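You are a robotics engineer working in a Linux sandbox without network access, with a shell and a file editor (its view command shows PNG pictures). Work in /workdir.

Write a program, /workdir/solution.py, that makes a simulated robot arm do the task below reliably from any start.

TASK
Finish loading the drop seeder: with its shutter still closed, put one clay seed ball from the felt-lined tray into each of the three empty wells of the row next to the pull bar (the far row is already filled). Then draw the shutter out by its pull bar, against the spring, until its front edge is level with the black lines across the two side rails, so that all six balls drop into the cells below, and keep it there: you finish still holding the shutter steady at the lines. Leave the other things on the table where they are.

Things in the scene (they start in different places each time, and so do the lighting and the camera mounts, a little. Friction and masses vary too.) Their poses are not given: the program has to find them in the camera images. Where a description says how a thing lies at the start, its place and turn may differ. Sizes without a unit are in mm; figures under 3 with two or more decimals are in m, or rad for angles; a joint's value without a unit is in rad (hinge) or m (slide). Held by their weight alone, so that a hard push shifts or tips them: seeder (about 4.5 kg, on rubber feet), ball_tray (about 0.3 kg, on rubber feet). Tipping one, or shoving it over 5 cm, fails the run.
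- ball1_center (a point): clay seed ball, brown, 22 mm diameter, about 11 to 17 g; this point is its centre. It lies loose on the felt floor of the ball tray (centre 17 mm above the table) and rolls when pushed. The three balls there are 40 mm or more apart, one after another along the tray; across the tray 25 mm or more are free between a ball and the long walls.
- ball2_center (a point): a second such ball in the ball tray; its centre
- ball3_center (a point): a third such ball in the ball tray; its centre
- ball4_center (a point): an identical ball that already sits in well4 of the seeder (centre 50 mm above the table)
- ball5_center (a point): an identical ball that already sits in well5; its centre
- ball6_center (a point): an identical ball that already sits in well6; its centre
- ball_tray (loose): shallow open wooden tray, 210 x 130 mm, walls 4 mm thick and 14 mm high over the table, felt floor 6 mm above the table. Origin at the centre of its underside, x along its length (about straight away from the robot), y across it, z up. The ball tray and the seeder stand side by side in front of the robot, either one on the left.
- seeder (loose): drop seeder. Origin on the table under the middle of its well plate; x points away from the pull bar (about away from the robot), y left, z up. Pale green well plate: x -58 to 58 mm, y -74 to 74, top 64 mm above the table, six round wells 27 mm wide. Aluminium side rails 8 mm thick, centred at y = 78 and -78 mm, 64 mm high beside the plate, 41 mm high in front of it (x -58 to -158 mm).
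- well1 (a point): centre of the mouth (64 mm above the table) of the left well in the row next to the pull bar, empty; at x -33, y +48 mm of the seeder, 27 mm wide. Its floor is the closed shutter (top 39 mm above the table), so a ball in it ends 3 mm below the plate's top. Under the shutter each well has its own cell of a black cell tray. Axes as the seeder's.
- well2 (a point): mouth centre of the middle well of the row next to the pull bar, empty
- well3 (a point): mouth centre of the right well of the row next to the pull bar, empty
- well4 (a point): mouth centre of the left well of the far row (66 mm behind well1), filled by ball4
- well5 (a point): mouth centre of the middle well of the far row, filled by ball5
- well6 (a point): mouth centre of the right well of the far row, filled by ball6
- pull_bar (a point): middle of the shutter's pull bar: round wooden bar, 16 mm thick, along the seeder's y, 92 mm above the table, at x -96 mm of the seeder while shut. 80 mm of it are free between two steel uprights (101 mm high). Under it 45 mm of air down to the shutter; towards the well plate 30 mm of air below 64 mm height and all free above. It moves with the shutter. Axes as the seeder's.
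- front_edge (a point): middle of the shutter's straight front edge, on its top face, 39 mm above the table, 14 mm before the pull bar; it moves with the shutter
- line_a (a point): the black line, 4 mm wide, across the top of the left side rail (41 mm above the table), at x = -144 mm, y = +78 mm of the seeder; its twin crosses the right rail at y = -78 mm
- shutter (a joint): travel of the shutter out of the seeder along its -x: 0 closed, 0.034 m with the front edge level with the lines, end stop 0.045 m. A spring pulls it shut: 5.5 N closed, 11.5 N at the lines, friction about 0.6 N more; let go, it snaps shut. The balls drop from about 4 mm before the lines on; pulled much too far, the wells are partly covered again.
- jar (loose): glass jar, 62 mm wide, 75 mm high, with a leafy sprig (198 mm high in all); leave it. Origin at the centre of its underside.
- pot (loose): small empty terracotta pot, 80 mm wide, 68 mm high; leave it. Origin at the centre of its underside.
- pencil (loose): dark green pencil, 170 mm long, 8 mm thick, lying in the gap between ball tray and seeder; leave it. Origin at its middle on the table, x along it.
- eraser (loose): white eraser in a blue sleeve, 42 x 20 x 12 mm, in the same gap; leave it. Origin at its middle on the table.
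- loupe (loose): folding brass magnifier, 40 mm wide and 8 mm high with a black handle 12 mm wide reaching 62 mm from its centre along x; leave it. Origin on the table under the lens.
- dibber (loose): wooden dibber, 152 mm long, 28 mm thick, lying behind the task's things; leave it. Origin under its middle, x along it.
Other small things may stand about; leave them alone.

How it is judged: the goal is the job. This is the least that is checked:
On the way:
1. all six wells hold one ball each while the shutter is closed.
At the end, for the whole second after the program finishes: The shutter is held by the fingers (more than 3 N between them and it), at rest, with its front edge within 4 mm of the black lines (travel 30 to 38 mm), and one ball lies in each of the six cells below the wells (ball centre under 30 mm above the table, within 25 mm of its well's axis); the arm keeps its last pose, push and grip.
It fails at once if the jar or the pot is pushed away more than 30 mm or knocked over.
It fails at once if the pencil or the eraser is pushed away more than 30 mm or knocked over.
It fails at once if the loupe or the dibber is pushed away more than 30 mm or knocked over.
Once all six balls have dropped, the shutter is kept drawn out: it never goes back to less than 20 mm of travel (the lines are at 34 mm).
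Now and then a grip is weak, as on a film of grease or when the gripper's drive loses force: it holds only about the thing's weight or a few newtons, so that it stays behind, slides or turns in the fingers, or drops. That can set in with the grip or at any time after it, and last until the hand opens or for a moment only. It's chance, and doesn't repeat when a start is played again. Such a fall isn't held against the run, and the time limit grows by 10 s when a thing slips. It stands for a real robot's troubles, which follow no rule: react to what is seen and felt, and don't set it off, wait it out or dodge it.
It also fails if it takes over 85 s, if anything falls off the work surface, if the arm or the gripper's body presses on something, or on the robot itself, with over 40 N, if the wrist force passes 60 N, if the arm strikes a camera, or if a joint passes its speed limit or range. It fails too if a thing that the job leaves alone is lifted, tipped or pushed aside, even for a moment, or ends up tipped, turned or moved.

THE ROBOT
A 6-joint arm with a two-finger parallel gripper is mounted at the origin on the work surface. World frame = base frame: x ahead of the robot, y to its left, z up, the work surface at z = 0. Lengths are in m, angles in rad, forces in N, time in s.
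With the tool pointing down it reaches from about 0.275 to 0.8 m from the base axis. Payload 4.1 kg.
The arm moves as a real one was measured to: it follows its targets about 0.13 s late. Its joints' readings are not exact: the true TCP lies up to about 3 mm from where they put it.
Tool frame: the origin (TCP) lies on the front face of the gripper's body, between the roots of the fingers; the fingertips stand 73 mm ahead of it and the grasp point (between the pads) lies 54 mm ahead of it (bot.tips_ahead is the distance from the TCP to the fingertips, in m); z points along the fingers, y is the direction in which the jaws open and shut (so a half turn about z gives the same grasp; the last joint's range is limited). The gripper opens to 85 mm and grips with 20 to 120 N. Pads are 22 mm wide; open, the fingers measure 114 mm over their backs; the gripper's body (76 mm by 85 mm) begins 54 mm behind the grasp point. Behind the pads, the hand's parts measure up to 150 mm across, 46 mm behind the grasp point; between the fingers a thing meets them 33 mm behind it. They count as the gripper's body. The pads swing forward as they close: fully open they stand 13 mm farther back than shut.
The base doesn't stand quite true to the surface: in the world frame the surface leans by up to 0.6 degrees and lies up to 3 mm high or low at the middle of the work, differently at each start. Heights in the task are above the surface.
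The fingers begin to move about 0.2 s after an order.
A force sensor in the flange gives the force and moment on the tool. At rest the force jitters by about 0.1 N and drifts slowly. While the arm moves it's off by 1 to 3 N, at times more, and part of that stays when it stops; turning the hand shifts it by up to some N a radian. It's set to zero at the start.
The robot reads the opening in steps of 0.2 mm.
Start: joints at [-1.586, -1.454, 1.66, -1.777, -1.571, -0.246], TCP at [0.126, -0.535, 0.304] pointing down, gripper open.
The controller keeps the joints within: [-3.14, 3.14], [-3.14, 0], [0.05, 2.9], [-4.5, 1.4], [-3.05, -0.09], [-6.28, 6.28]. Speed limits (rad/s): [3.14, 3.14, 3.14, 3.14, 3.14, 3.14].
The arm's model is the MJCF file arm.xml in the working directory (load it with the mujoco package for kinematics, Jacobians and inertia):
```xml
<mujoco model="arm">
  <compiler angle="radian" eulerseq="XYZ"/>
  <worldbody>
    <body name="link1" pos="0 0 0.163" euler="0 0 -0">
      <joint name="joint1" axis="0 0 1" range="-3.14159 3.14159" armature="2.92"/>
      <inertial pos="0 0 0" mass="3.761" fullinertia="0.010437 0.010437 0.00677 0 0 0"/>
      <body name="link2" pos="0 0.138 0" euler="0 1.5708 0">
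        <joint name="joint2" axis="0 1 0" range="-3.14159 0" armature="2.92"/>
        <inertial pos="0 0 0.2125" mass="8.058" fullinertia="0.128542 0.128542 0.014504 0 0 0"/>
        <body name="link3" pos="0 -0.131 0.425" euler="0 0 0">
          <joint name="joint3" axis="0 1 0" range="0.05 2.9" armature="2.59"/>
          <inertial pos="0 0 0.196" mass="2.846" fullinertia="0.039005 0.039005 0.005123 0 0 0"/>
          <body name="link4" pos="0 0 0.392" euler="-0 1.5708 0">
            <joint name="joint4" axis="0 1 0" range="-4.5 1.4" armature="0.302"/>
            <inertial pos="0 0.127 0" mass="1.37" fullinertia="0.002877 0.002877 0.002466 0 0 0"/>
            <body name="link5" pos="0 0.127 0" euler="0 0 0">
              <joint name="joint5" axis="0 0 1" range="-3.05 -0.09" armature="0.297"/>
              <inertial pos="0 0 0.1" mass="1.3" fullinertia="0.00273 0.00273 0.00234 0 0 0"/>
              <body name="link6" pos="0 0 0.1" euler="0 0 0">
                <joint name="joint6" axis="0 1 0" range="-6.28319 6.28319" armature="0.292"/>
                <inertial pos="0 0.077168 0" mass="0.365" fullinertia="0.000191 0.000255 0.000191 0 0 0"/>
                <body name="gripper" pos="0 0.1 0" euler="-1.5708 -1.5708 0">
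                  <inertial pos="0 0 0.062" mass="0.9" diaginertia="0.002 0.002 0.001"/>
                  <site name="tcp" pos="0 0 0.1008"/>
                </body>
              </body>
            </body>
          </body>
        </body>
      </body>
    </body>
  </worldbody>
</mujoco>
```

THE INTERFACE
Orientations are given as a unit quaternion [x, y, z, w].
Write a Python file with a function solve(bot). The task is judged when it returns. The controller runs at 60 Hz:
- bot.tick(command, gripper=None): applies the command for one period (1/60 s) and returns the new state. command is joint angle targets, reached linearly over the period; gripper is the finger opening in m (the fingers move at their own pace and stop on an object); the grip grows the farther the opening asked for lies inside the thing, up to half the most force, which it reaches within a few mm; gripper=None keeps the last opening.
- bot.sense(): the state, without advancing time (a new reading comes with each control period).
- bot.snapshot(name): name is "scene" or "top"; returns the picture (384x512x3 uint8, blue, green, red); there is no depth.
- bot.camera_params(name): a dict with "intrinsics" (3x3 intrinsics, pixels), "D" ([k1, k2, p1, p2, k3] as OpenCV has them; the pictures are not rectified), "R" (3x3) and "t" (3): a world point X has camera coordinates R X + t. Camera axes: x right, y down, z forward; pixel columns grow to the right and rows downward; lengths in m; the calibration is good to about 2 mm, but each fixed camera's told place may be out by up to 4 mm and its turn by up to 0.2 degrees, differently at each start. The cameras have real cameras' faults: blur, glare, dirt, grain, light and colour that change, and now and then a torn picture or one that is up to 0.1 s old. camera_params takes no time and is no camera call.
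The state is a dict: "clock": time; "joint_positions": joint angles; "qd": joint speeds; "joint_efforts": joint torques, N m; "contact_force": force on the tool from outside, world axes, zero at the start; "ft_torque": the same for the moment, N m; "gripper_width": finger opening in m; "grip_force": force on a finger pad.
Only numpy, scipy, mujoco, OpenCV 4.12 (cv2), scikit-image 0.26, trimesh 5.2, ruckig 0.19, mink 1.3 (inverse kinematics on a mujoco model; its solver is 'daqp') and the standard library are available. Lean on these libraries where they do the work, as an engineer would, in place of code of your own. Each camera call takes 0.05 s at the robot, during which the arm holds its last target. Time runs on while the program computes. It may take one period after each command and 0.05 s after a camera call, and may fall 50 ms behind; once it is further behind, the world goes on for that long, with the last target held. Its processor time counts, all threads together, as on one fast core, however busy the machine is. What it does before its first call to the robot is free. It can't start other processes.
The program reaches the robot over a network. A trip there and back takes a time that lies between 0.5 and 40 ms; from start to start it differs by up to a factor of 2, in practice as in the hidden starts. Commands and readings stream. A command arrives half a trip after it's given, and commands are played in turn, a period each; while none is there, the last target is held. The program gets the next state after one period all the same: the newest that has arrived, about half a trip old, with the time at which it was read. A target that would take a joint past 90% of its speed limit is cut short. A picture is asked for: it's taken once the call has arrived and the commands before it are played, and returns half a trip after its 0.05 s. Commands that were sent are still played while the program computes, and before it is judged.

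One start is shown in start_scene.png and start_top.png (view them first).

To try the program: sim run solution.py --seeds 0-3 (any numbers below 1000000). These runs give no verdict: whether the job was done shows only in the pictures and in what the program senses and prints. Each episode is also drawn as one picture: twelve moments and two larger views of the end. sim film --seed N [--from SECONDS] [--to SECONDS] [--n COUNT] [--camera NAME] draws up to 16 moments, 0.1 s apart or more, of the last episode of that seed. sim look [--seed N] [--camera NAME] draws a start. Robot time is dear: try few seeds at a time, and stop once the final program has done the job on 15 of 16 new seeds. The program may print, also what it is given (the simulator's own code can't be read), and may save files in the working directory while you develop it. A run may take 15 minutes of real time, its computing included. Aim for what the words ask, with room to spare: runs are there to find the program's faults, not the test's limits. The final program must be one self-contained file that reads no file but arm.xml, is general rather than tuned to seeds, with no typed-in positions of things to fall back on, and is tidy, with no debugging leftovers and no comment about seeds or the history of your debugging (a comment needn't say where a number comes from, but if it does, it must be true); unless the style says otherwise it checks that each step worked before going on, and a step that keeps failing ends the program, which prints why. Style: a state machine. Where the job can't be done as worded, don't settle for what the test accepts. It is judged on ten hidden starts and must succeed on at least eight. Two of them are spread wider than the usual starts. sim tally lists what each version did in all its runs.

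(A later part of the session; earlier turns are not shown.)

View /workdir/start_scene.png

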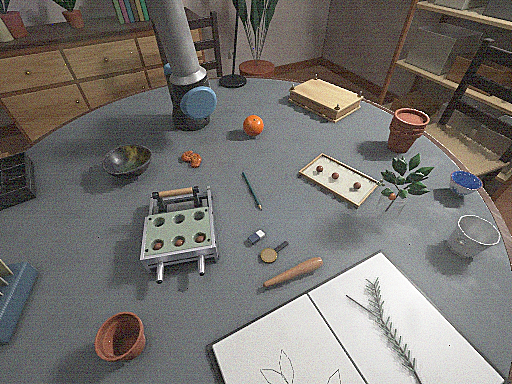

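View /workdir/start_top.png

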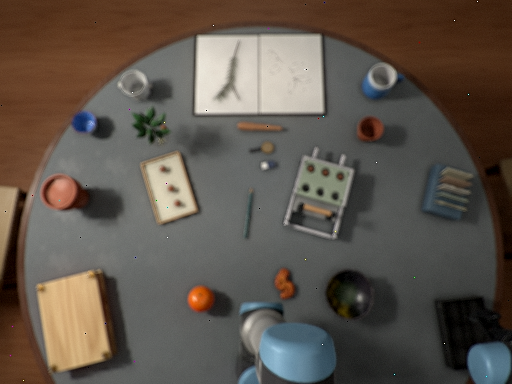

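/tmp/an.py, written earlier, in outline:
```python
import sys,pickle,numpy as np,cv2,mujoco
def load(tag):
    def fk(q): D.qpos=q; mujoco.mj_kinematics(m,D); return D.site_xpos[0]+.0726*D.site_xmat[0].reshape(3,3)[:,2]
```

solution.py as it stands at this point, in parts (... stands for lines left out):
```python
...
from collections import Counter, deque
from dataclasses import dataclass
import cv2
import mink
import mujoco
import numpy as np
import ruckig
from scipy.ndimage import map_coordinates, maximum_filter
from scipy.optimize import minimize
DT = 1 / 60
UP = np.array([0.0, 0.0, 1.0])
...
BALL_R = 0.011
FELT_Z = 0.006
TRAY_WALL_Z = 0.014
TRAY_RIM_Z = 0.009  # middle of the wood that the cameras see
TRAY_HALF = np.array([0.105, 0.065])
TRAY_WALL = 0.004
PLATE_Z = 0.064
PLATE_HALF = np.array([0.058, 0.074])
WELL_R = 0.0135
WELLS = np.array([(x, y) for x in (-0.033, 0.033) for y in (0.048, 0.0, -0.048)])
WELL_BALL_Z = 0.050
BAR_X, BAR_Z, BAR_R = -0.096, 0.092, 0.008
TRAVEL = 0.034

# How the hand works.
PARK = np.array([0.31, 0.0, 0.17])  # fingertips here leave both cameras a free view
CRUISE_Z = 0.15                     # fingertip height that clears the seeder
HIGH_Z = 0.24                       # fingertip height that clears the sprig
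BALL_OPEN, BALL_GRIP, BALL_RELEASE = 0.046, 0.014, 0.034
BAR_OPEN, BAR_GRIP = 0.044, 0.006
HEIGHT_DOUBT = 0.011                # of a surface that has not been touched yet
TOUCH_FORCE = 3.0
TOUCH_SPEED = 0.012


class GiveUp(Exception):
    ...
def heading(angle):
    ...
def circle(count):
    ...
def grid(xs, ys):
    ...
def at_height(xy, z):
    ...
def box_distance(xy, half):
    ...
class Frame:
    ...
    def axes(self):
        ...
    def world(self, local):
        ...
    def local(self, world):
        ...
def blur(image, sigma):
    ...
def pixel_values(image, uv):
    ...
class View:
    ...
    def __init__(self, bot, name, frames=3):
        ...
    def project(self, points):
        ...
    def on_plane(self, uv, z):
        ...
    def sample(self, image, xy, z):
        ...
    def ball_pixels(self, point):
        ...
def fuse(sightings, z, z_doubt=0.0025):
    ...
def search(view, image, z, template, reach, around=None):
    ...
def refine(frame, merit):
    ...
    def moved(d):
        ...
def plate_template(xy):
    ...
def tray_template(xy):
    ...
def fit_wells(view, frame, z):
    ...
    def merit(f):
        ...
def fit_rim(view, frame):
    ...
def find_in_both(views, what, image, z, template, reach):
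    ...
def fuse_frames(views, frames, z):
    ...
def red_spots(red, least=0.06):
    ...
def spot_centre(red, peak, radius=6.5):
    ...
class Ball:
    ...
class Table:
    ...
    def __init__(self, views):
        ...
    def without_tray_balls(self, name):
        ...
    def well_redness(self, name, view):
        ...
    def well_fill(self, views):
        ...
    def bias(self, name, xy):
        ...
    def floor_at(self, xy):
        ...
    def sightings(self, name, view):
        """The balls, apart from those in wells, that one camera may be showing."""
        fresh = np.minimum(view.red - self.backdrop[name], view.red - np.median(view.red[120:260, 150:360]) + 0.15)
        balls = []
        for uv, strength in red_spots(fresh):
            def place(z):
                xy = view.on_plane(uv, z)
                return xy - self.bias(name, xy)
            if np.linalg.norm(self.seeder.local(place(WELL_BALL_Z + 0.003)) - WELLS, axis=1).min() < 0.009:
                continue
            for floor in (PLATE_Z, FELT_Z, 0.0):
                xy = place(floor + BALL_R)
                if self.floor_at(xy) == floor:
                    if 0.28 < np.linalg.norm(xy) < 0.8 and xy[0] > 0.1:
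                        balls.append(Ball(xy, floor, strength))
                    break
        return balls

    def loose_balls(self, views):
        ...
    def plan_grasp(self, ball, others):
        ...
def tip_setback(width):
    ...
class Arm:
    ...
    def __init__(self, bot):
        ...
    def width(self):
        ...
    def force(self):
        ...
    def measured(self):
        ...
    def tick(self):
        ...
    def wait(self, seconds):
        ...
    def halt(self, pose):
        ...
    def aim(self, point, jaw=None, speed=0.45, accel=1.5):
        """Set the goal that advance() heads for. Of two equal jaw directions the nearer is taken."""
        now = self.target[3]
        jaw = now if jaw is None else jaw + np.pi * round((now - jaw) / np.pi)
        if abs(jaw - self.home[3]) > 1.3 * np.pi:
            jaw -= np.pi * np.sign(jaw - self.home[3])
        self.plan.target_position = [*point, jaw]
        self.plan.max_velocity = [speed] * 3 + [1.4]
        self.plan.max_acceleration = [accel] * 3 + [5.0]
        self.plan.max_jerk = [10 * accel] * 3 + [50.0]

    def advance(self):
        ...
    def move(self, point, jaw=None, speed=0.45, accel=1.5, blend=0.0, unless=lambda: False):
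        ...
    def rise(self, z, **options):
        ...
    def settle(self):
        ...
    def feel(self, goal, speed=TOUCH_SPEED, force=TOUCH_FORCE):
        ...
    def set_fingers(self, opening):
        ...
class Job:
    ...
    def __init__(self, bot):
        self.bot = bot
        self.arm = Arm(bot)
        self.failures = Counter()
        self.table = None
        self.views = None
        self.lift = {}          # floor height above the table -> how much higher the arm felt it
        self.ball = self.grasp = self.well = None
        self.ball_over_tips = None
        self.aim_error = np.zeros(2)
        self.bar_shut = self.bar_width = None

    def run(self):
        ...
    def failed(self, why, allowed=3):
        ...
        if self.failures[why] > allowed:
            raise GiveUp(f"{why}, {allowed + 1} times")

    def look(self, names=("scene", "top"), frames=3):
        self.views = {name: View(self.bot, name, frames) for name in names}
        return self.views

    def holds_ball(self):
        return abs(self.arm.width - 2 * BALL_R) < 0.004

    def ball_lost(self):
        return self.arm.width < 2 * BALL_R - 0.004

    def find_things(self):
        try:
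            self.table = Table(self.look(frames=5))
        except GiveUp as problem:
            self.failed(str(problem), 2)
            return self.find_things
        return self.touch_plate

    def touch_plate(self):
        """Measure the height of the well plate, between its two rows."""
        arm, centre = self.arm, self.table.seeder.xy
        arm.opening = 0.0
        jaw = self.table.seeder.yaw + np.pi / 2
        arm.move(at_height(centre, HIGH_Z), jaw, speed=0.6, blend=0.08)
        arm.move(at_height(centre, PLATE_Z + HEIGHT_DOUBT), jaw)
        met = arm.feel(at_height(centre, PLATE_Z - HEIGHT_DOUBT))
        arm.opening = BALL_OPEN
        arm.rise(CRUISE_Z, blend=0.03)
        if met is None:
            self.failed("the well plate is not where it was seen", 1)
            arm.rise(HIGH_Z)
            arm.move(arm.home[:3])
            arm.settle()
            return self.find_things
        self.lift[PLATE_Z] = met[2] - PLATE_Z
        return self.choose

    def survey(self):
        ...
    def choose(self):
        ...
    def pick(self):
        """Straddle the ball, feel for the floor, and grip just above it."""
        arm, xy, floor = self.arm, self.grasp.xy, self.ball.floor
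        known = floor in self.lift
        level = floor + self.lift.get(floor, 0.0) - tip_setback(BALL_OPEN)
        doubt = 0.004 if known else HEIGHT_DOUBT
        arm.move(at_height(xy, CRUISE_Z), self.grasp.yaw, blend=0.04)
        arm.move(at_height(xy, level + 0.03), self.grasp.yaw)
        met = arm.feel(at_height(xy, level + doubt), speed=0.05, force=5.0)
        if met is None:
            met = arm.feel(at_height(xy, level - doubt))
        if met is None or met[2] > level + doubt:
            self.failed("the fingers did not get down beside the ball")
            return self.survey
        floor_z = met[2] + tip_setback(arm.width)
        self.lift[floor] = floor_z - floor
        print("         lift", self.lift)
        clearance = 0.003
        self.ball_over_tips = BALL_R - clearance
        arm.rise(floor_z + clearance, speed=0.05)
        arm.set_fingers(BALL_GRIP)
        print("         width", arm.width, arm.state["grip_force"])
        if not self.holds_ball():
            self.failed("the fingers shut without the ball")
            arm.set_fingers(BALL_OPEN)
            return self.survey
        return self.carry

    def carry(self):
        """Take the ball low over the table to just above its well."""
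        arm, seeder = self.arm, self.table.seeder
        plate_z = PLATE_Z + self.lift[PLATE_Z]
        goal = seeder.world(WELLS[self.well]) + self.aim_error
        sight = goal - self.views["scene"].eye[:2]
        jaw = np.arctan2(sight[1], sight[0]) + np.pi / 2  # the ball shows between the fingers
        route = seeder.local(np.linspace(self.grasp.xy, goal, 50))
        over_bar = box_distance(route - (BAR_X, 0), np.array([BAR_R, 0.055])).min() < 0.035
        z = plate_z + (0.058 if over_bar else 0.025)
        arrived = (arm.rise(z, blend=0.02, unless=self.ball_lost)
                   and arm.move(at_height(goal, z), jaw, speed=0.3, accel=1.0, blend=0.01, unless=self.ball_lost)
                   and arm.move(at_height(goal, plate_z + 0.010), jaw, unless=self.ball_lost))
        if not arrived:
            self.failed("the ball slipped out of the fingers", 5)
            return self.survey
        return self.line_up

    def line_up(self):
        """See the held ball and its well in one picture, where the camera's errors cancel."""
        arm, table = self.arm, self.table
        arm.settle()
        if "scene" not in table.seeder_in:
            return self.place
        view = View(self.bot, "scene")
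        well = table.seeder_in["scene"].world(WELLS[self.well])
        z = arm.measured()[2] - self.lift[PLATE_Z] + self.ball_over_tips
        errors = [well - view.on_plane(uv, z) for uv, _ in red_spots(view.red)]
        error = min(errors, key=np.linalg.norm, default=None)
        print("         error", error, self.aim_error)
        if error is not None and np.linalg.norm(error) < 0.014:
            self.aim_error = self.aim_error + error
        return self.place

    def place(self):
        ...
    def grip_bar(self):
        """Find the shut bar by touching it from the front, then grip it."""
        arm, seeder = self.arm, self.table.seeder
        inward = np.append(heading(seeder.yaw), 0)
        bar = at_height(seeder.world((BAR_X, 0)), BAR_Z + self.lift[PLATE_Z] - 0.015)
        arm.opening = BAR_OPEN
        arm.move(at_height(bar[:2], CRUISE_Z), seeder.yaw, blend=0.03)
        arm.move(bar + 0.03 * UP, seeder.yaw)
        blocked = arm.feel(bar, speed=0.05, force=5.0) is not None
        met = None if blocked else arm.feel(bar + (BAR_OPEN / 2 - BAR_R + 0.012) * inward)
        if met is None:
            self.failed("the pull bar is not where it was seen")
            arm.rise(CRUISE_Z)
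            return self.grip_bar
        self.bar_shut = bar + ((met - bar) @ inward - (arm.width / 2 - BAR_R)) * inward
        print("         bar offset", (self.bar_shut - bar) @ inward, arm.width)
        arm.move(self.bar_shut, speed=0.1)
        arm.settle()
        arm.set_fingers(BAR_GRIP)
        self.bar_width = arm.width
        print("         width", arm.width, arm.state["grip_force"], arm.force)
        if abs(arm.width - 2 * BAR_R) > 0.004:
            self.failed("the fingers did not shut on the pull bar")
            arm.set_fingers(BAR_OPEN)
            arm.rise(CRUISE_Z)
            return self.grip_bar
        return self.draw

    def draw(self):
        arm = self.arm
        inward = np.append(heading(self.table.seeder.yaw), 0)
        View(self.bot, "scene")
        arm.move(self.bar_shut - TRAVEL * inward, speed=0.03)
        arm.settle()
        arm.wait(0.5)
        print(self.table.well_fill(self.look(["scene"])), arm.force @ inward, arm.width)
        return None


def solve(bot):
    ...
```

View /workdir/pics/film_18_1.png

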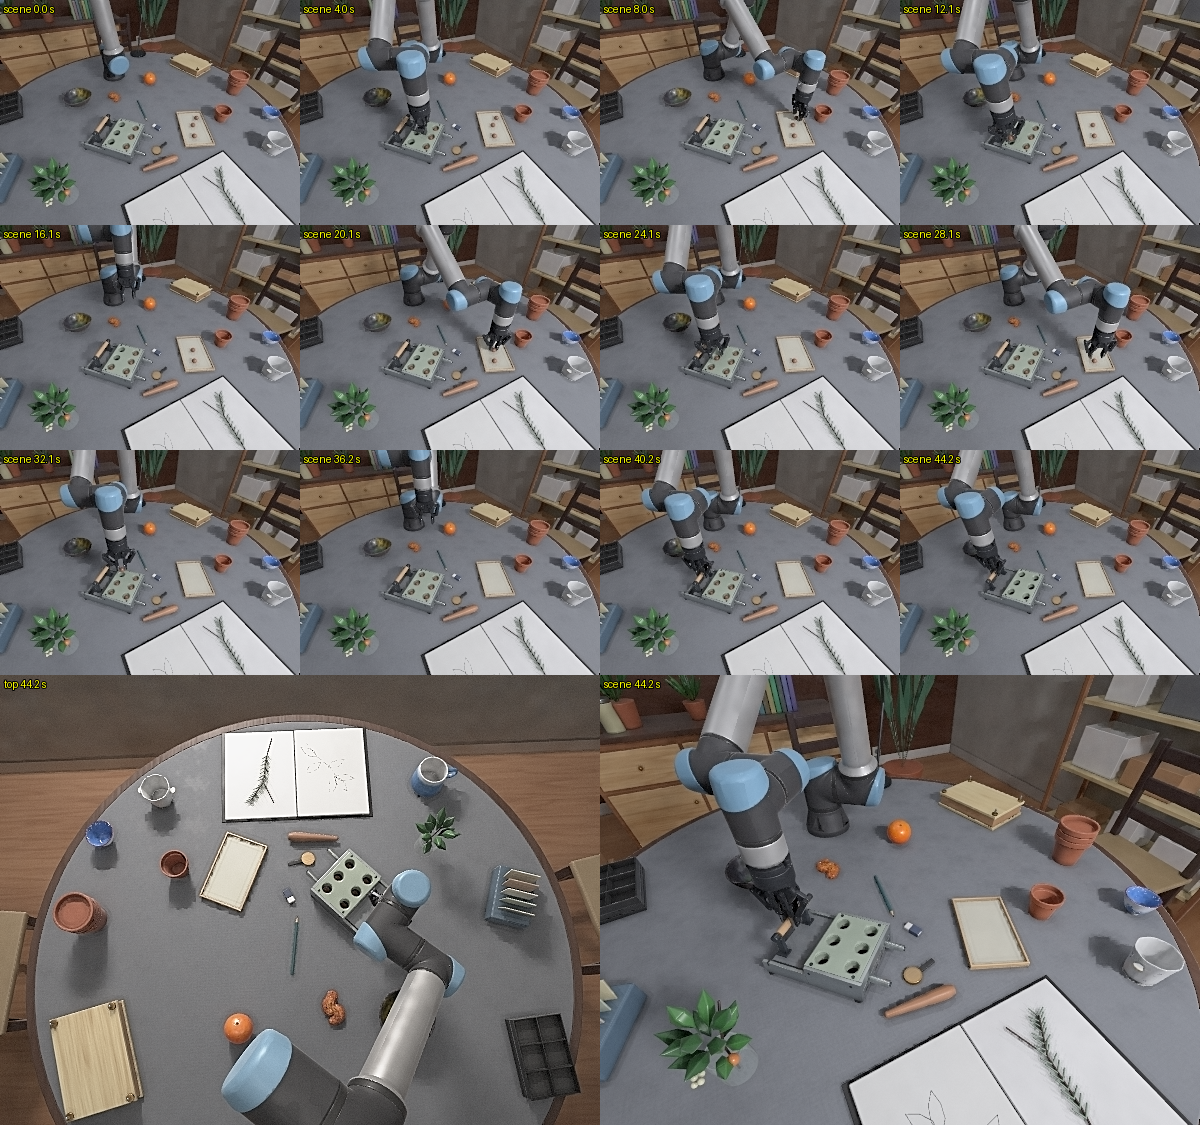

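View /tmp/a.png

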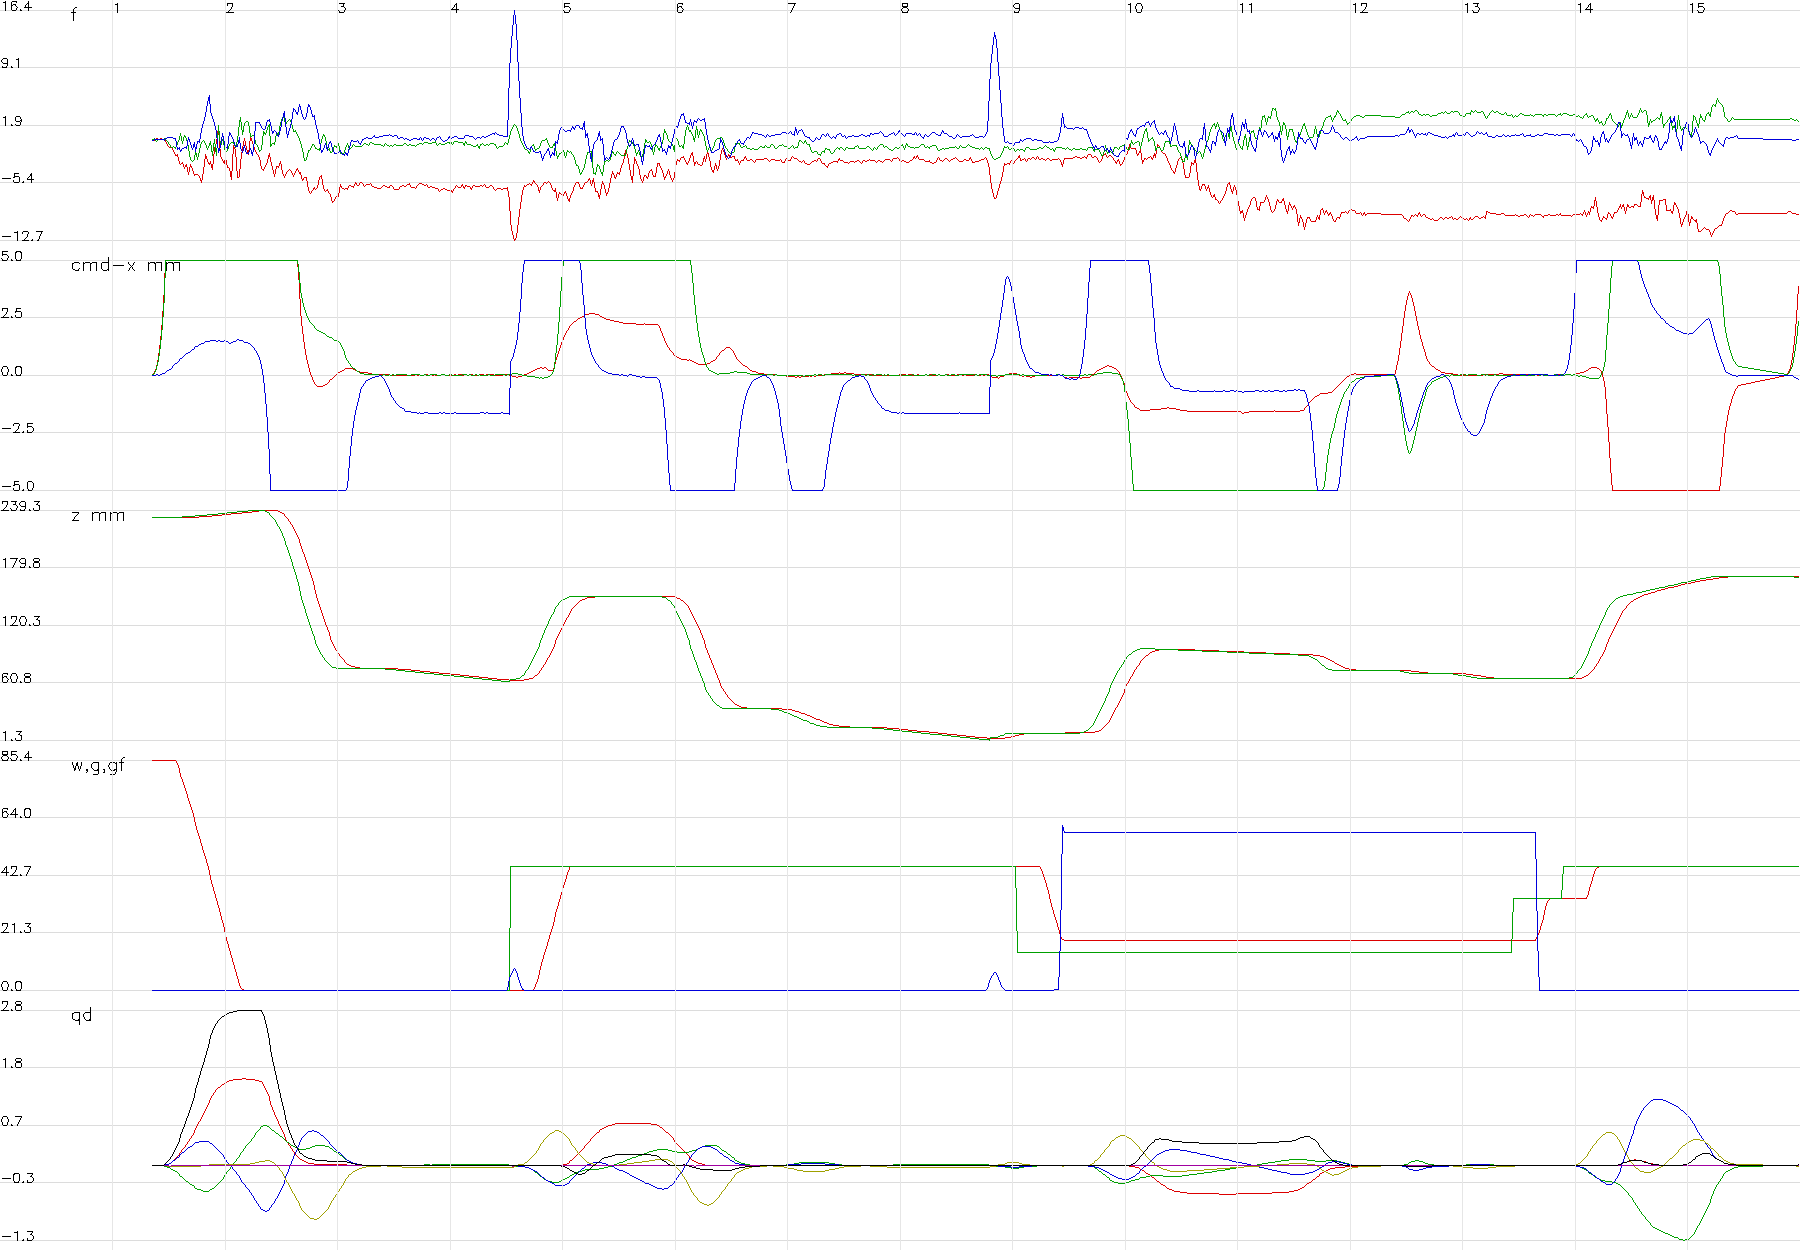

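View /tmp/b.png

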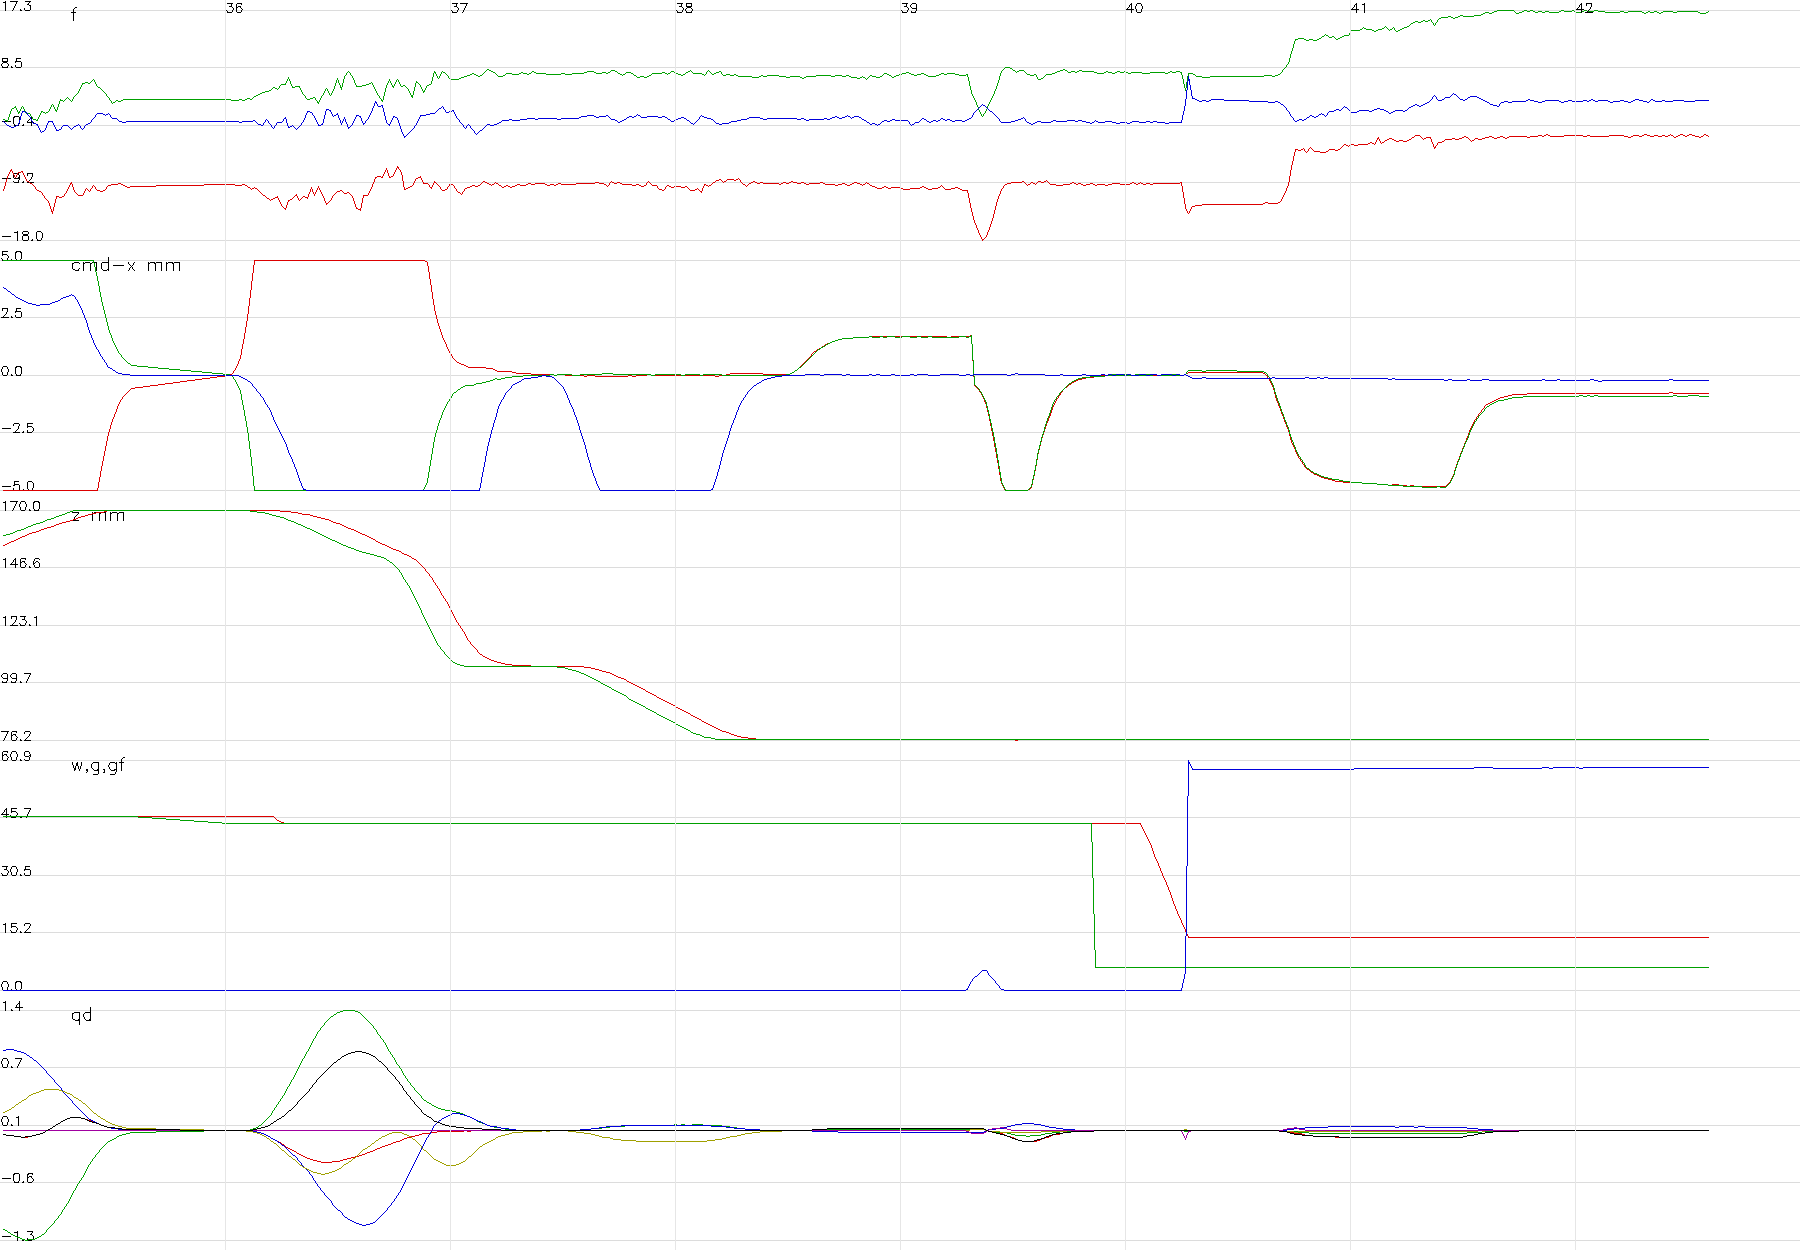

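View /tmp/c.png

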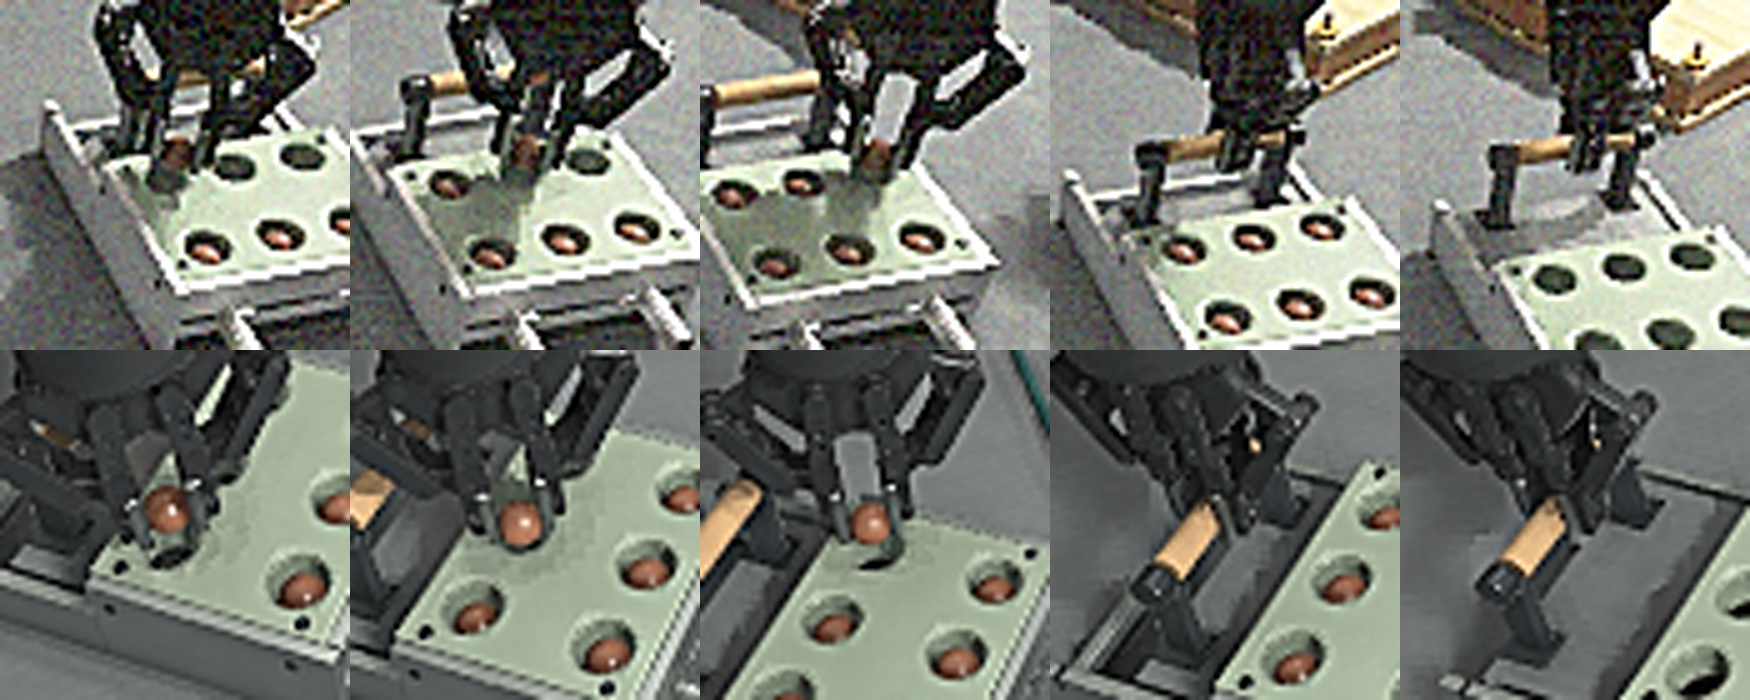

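```bash
cd /workdir; cat > /tmp/held.py <<'E'
import sys;sys.path.insert(0,'/workdir')
from an import *
import solution as S
class B:
    def __init__(s,p,g): s.p=p; s.g=g; s.i=-1
    def camera_params(s,n): return s.p[n]
    def snapshot(s,n): s.i+=1; return s.g[s.i]
def groups(d,name='scene'):
    G=[]
    for t,n,im in d['ims']:
        if n!=name: continue
        if G and abs(t-G[-1][0])<.2: G[-1][1].append(im)
        else: G.append([t,[im]])
    return G
if __name__=='__main__':
  T=[]
  for tag in sys.argv[1:]:
    d=load(tag); row=[]
    for t,g in groups(d):
        i=min(np.searchsorted(d['t'],t),len(d['t'])-1); x=d['x'][i]
        if x[2]>.1 or d['w'][i]<.016 or d['w'][i]>.024: continue
        v=S.View(B(d['p'],g),'scene',len(g)); uv=v.project(x+[0,0,.008]); o=np.round(uv).astype(int)-12
        sp=min(S.red_spots(v.red),key=lambda s:np.linalg.norm(s[0]-uv)); print(tag,t,sp,uv)
        crop=lambda a:cv2.resize(a[o[1]:o[1]+25,o[0]:o[0]+25],None,fx=12,fy=12,interpolation=cv2.INTER_NEAREST)
        a=crop((255*(v.image/255)**.6).astype('u1')); b=cv2.cvtColor(crop(np.clip(v.red*350+60,0,255).astype('u1')),8)
        for c in(a,b):
            cv2.circle(c,tuple(((sp[0]-o+.5)*12).astype(int).tolist()),int(v.ball_pixels(x)*12),(0,255,255),1); cv2.drawMarker(c,tuple(((uv-o+.5)*12).astype(int).tolist()),(255,255,0))
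        row+=[a,b]
    T.append(np.hstack((row+[row[0]*0]*6)[:6]))
  cv2.imwrite('/tmp/c.png',np.vstack(T))
E
python /tmp/held.py 108469 307374
```

View /tmp/c.png

```text
108469 13.2167 (array([320.97825415, 150.97610004]), np.float32(0.30454302)) [320.87231514 153.16480424]
108469 24.1917 (array([334.3004424 , 149.70506358]), np.float32(0.24730343)) [333.65968774 152.14823125]
108469 35.4083 (array([345.94988591, 147.8194858 ]), np.float32(0.18390897)) [346.71569599 150.29376581]
307374 12.225 (array([187.96655116, 235.35242719]), np.float32(0.36543006)) [188.30836744 236.21216307]
307374 22.45 (array([197.5132551 , 225.28325209]), np.float32(0.358453)) [197.07233311 222.5868133 ]
307374 32.5917 (array([205.57411342, 207.12022744]), np.float32(0.3550246)) [205.29430301 205.30989861]
```

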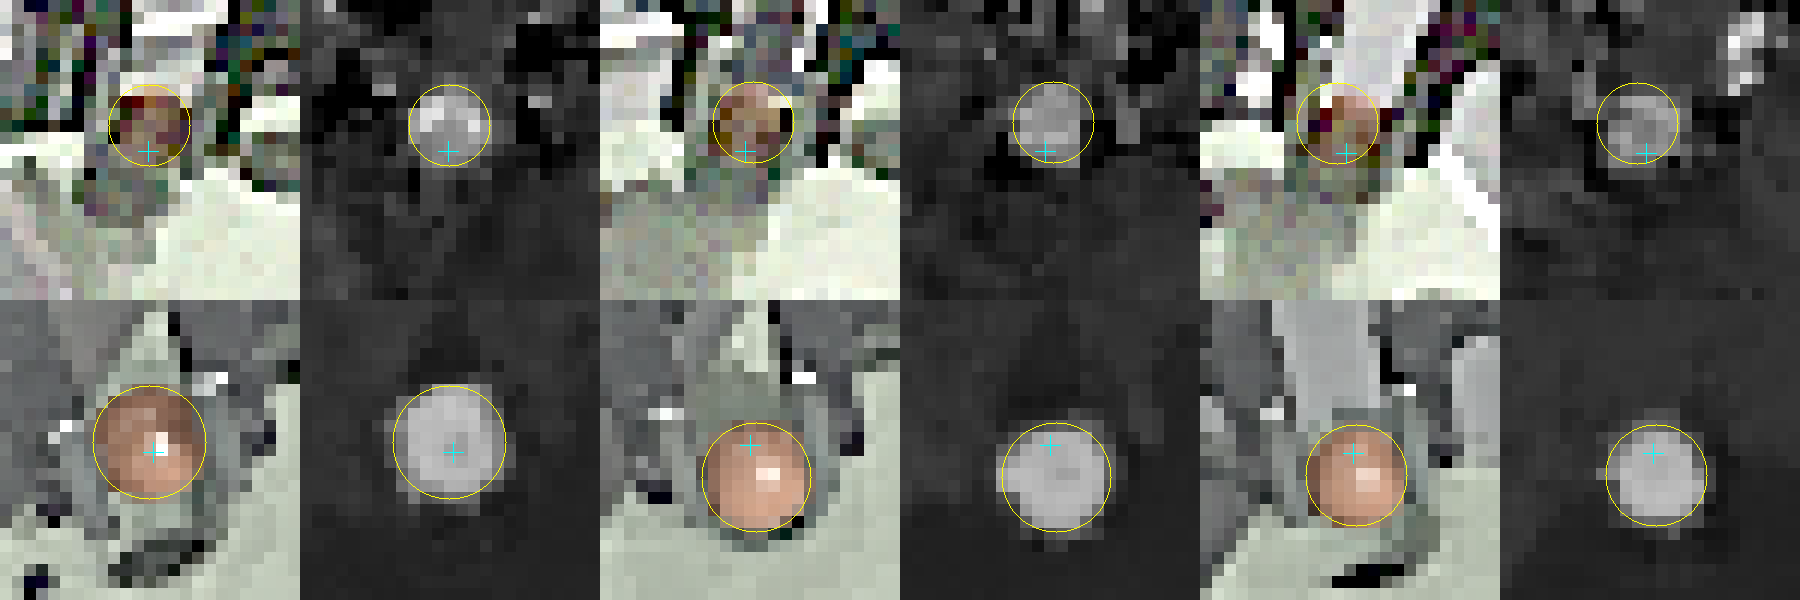

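```bash
cd /workdir; cat > /tmp/ed.py <<'E'
s=open('/workdir/solution.py').read()
def rep(a,b):
    global s
    assert s.count(a)==1,(s.count(a),a); s=s.replace(a,b)
def between(a,b,new):
    global s
    i=s.index(a); j=s.index(b,i); s=s[:i]+new+s[j:]
rep("0.046, 0.014, 0.034","0.048, 0.010, 0.034")
rep("[speed] * 3 + [1.4]","[speed] * 3 + [1.1]")
between("    def holds_ball","    def find_things",'''    def ball_lost(self):
        return self.arm.width < BALL_GRIP + 0.004

''')
rep('''        jaw = self.table.seeder.yaw + np.pi / 2
        arm.move(at_height(centre, HIGH_Z), jaw, speed=0.6, blend=0.08)
''','''        jaw = arm.home[3] + np.pi / 2 * 0.99  # the hand swings round with the base
        arm.move(at_height(centre, HIGH_Z), jaw, speed=0.55, blend=0.06)
''')
rep("if not self.holds_ball():","if self.ball_lost() or arm.width > 2 * BALL_R + 0.004:")
rep("[(0.0, 0)]" if 0 else '''            if np.linalg.norm(self.seeder.local(place(WELL_BALL_Z + 0.003)) - WELLS, axis=1).min() < 0.009:
''','''            if np.linalg.norm(self.seeder.local(place(WELL_BALL_Z + 0.006)) - WELLS, axis=1).min() < 0.011:
''')
rep("self.aim_error = np.zeros(2)\n","self.aim_error = np.zeros(2)\n        self.rest_force = None\n")
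rep("goal = seeder.world(WELLS[self.well]) + self.aim_error\n        sight","goal = seeder.world(WELLS[self.well])\n        sight")
rep('''        print("         error", error, self.aim_error)
        if error is not None and np.linalg.norm(error) < 0.014:
            self.aim_error = self.aim_error + error
''','''        print("         error", (error*1e3).round(1), "along pad", (error @ heading(arm.target[3]+np.pi/2)*1e3).round(1))
        if error is not None and np.linalg.norm(error) < 0.018:
            self.aim_error = error
''')
rep('''        arm.settle()
        if "scene" not in''','''        arm.settle()
        self.aim_error = np.zeros(2)
        if "scene" not in''')
rep("self.lift[PLATE_Z] - 0.015)","self.lift[PLATE_Z] - 0.018)")
rep('''        arm.settle()
        arm.set_fingers(BAR_GRIP)
''','''        arm.settle()
        self.rest_force = arm.force
        arm.set_fingers(BAR_GRIP)
''')
rep("abs(arm.width - 2 * BAR_R) > 0.004","abs(arm.width - 2 * BAR_R) > 0.005")
between("    def draw(self)","\n\ndef solve",'''    def finger_give(self):
        """How far the spring has pushed the rear finger back by prying the jaws apart."""
        return max(0.0, self.arm.width - self.bar_width) / 2

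    def travel(self):
        return (self.bar_shut - self.arm.measured()[:3]) @ self.inward - self.finger_give()

    def steer_shutter(self, goal):
        """Bring the shutter to rest at a travel, making up for the arm's sag and for jaws that give.

        Returns False if the jaws gave while the shutter could still be shut again without harm.
        """
        arm, steady = self.arm, 0
        for _ in range(round(6 / DT)):
            give, travel = self.finger_give(), self.travel()
            self.farthest = max(self.farthest, travel)
            if give > 0.002 and self.farthest < 0.018:
                return False
            still = np.abs(arm.state["qd"]).max() < 0.006 and not np.any(np.abs(arm.plan.current_velocity) > 0.004)
            if still and abs(goal - travel) < 0.005:
                self.sag = np.clip(self.sag + 0.08 * (goal - travel), -0.003, 0.003)
            # Jaws that were pried apart are shut again only a little at a time.
            arm.opening = max(BAR_GRIP, arm.width - 0.009)
            point = self.bar_shut - (goal + give + self.sag) * self.inward - tip_setback(arm.width) * UP
            if give > 0.001:
                arm.aim(point, speed=0.3, accel=4.0)
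            else:
                arm.aim(point, speed=0.04, accel=0.5)
            arm.advance()
            steady = steady + 1 if still and abs(goal - travel) < 0.0005 else 0
            if steady * DT > 0.25:
                break
        return True

    def draw(self):
        """Pull the shutter out to the lines."""
        View(self.bot, "scene")
        if self.steer_shutter(TRAVEL):
            return self.hold
        self.failed("the grip on the pull bar gave way")
        self.arm.move(self.bar_shut, speed=0.05)
        self.arm.settle()
        self.arm.set_fingers(BAR_OPEN)
        return self.grip_bar

    def hold(self):
        """Check that the balls have dropped and that the shutter is held at the lines."""
        fill = self.table.well_fill(self.look(self.table.seeder_in.keys() & {"scene"} or ["top"]))
        print("         fill", fill.round(2))
        if fill.max() > 0.7:
            self.failed("a ball still shows in its well", 1)
            self.steer_shutter(TRAVEL + 0.003)
            self.steer_shutter(TRAVEL)
            return self.hold
        self.steer_shutter(TRAVEL)
        pull = (self.arm.force - self.rest_force) @ self.inward
        if abs(self.travel() - TRAVEL) > 0.002 or pull < 5.0:
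            self.failed("the shutter is not held at the lines", 2)
            return self.hold
        print(f"Done: shutter held at {1000 * self.travel():.1f} mm against {pull:.1f} N.")
        return None
''')
rep("        inward = np.append(heading(seeder.yaw), 0)\n","        inward = self.inward = np.append(heading(seeder.yaw), 0)\n")
rep("self.bar_shut = self.bar_width = None\n","self.inward = self.bar_shut = self.bar_width = None\n        self.sag = self.farthest = 0.0\n")
open('/workdir/solution.py','w').write(s)
E
python /tmp/ed.py
cat > drop.py <<'E'
DROPS=[0.55,0.2]
def HOOK(s,g):
    j=s.job
    if getattr(s,'n',0)>0: s.n-=1; return 0.028
    if j.grasp is not None and g==BALL_GRIP and j.arm.width>.015 and DROPS:
        a=j.grasp.xy; b=j.table.seeder.world(WELLS[j.well])
        if np.linalg.norm(j.arm.target[:2]-a)/np.linalg.norm(b-a)>DROPS[0]:
            DROPS.pop(0); s.n=6; print('FORCED DROP',j.arm.state['clock'],j.arm.target.round(3))
    return g
E
cat solution.py devtail.py drop.py > dev.py; time sim run dev.py --seeds 3-4
```

```text
seed 3: ran (57.43 s, 0.74 s of it while the program computed)
  peaks (forces smoothed over 0.04 s; joint_speed as a share of its limit): {'wrist_N': 19.59, 'joint_speed': 0.63}
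  printed:
    log 134813
      0.0 s  find_things
      0.0 s  touch_plate
      5.7 s  choose
             fill [0.17 0.11 0.12 1.02 0.99 0.97] [(array([0.4047, 0.2657]), 0.006, np.float32(0.55)), (array([0.4267, 0.314 ]), 0.006, np.float32(0.55)), (array([0.4957, 0.2885]), 0.006, np.float32(0.56))]
      5.7 s  pick
             lift {0.064: np.float64(-0.002574901088027895), 0.006: np.float64(-0.0025485339833167617)}
             width 0.018228 58.529314398765564
     11.1 s  carry
    FORCED DROP 12.55 [ 0.493 -0.014  0.09  -1.151]
    FORCED DROP 12.6667 [ 0.503 -0.049  0.09  -1.198]
             the ball slipped out of the fingers
     13.1 s  survey
     14.6 s  choose
             fill [0.15 0.15 0.14 0.99 1.01 0.98] [(array([ 0.5213, -0.1006]), 0.0, np.float32(0.65)), (array([0.4269, 0.314 ]), 0.006, np.float32(0.54)), (array([0.4956, 0.2887]), 0.006, np.float32(0.54)), (array([ 0.1421, -0.7236]), 0.0, np.float32(0.25))]
     14.6 s  pick
             lift {0.064: np.float64(-0.002574901088027895), 0.006: np.float64(-0.0025485339833167617), 0.0: np.float64(-0.0029512284709790476)}
             width 0.018228 58.5468327999115
     19.7 s  carry
     21.1 s  line_up
             error [-1.4 -1.2] along pad -1.5
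     21.3 s  place
             met None
     23.1 s  survey
     24.6 s  choose
             fill [0.99 0.11 0.13 1.03 0.98 0.99] [(array([0.4268, 0.3139]), 0.006, np.float32(0.54)), (array([0.4955, 0.2885]), 0.006, np.float32(0.55)), (array([ 0.1443, -0.724 ]), 0.0, np.float32(0.27))]
     24.6 s  pick
             lift {0.064: np.float64(-0.002574901088027895), 0.006: np.float64(-0.0020971884829508545), 0.0: np.float64(-0.0029512284709790476)}
             width 0.018228 58.53246331214905
     29.5 s  carry
     32.4 s  line_up
             error [-2.3 -1.2] along pad -2.5
     32.7 s  place
             met None
     34.4 s  survey
     36.0 s  choose
             fill [0.96 0.95 0.15 1.01 1.02 0.99] [(array([0.4956, 0.2884]), 0.006, np.float32(0.54)), (array([ 0.1436, -0.7247]), 0.0, np.float32(0.3))]
     36.0 s  pick
             lift {0.064: np.float64(-0.002574901088027895), 0.006: np.float64(-0.0016419582613077192), 0.0: np.float64(-0.0029512284709790476)}
             width 0.018228 58.52919280529022
     40.5 s  carry
     43.5 s  line_up
             error [-3.4 -1.9] along pad -3.8
     43.8 s  place
             met None
     45.5 s  survey
     47.2 s  choose
             fill [1.01 0.95 1.01 1.01 1.01 0.98] [(array([ 0.144 , -0.7244]), 0.0, np.float32(0.29))]
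     47.2 s  grip_bar
             bar offset -0.004737564370437647 0.044081999999999996
             width 0.014136 58.369569182395935 [-5.99884026 -1.21560627  3.43976266]
     53.0 s  draw
     55.5 s  hold
             fill [0.24 0.23 0.3  0.17 0.16 0.2 ]
    Done: shutter held at 34.0 mm against 11.4 N.
    end 56.0417
seed 4: ran (53.53 s, 0.72 s of it while the program computed)
  peaks (forces smoothed over 0.04 s; joint_speed as a share of its limit): {'wrist_N': 25.34, 'joint_speed': 0.58}
  printed:
    log 306324
      0.0 s  find_things
      0.0 s  touch_plate
      5.4 s  choose
             fill [0.06 0.1  0.13 1.   1.11 0.97] [(array([ 0.4826, -0.2741]), 0.006, np.float32(0.6)), (array([ 0.5506, -0.2715]), 0.006, np.float32(0.56)), (array([ 0.6023, -0.2465]), 0.006, np.float32(0.52))]
      5.4 s  pick
             lift {0.064: np.float64(0.002496456127309421), 0.006: np.float64(0.004015065271656395)}
             width 0.018228 58.535476326942444
     10.0 s  carry
    FORCED DROP 11.35 [ 0.473 -0.039  0.095 -1.889]
    FORCED DROP 11.4667 [ 0.472 -0.004  0.095 -1.925]
             the ball slipped out of the fingers
     11.9 s  survey
     13.1 s  choose
             fill [0.08 0.09 0.09 0.99 1.12 0.98] [(array([0.469 , 0.0496]), 0.0, np.float32(0.68)), (array([ 0.5506, -0.2715]), 0.006, np.float32(0.54)), (array([ 0.6023, -0.2464]), 0.006, np.float32(0.52))]
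     13.1 s  pick
             lift {0.064: np.float64(0.002496456127309421), 0.006: np.float64(0.004015065271656395), 0.0: np.float64(0.0030024574910360313)}
             width 0.018228 58.54296326637268
     17.7 s  carry
     19.0 s  line_up
             error [ 0.9 -3.8] along pad 2.8
     19.3 s  place
             met None
     21.1 s  survey
     22.4 s  choose
             fill [0.07 0.09 0.96 0.98 1.1  0.97] [(array([ 0.5507, -0.2715]), 0.006, np.float32(0.55)), (array([ 0.6022, -0.2464]), 0.006, np.float32(0.52))]
     22.4 s  pick
             lift {0.064: np.float64(0.002496456127309421), 0.006: np.float64(0.003653464967711023), 0.0: np.float64(0.0030024574910360313)}
             width 0.018228 58.53931188583374
     27.0 s  carry
     29.5 s  line_up
             error [ 2.8 -4. ] along pad 4.5
     29.8 s  place
             met None
     31.5 s  survey
     32.9 s  choose
             fill [0.1  0.92 0.95 1.   1.09 0.96] [(array([ 0.6024, -0.2464]), 0.006, np.float32(0.52))]
     32.9 s  pick
             lift {0.064: np.float64(0.002496456127309421), 0.006: np.float64(0.003468794970049127), 0.0: np.float64(0.0030024574910360313)}
             width 0.018228 58.53895425796509
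     37.5 s  carry
     40.1 s  line_up
             error [-0.2 -1.8] along pad 1.0
     40.4 s  place
             met None
     42.1 s  survey
     43.6 s  choose
             fill [0.81 0.92 0.96 0.99 1.11 0.96] []
     43.6 s  grip_bar
             bar offset 0.0020812650428472593 0.044081999999999996
             width 0.014136 58.33763837814331 [-4.01627318 -0.26528395  5.84807127]
     49.5 s  draw
     51.6 s  hold
             fill [ 0.01 -0.05 -0.03 -0.11 -0.04 -0.05]
    Done: shutter held at 34.0 mm against 11.4 N.
    end 52.15
seed 3 drawn, picture: /workdir/pics/film_20_3.png
seed 4 drawn, picture: /workdir/pics/film_20_4.png
2 run

real	1m33.011s
user	0m0.029s
sys	0m0.007s
```

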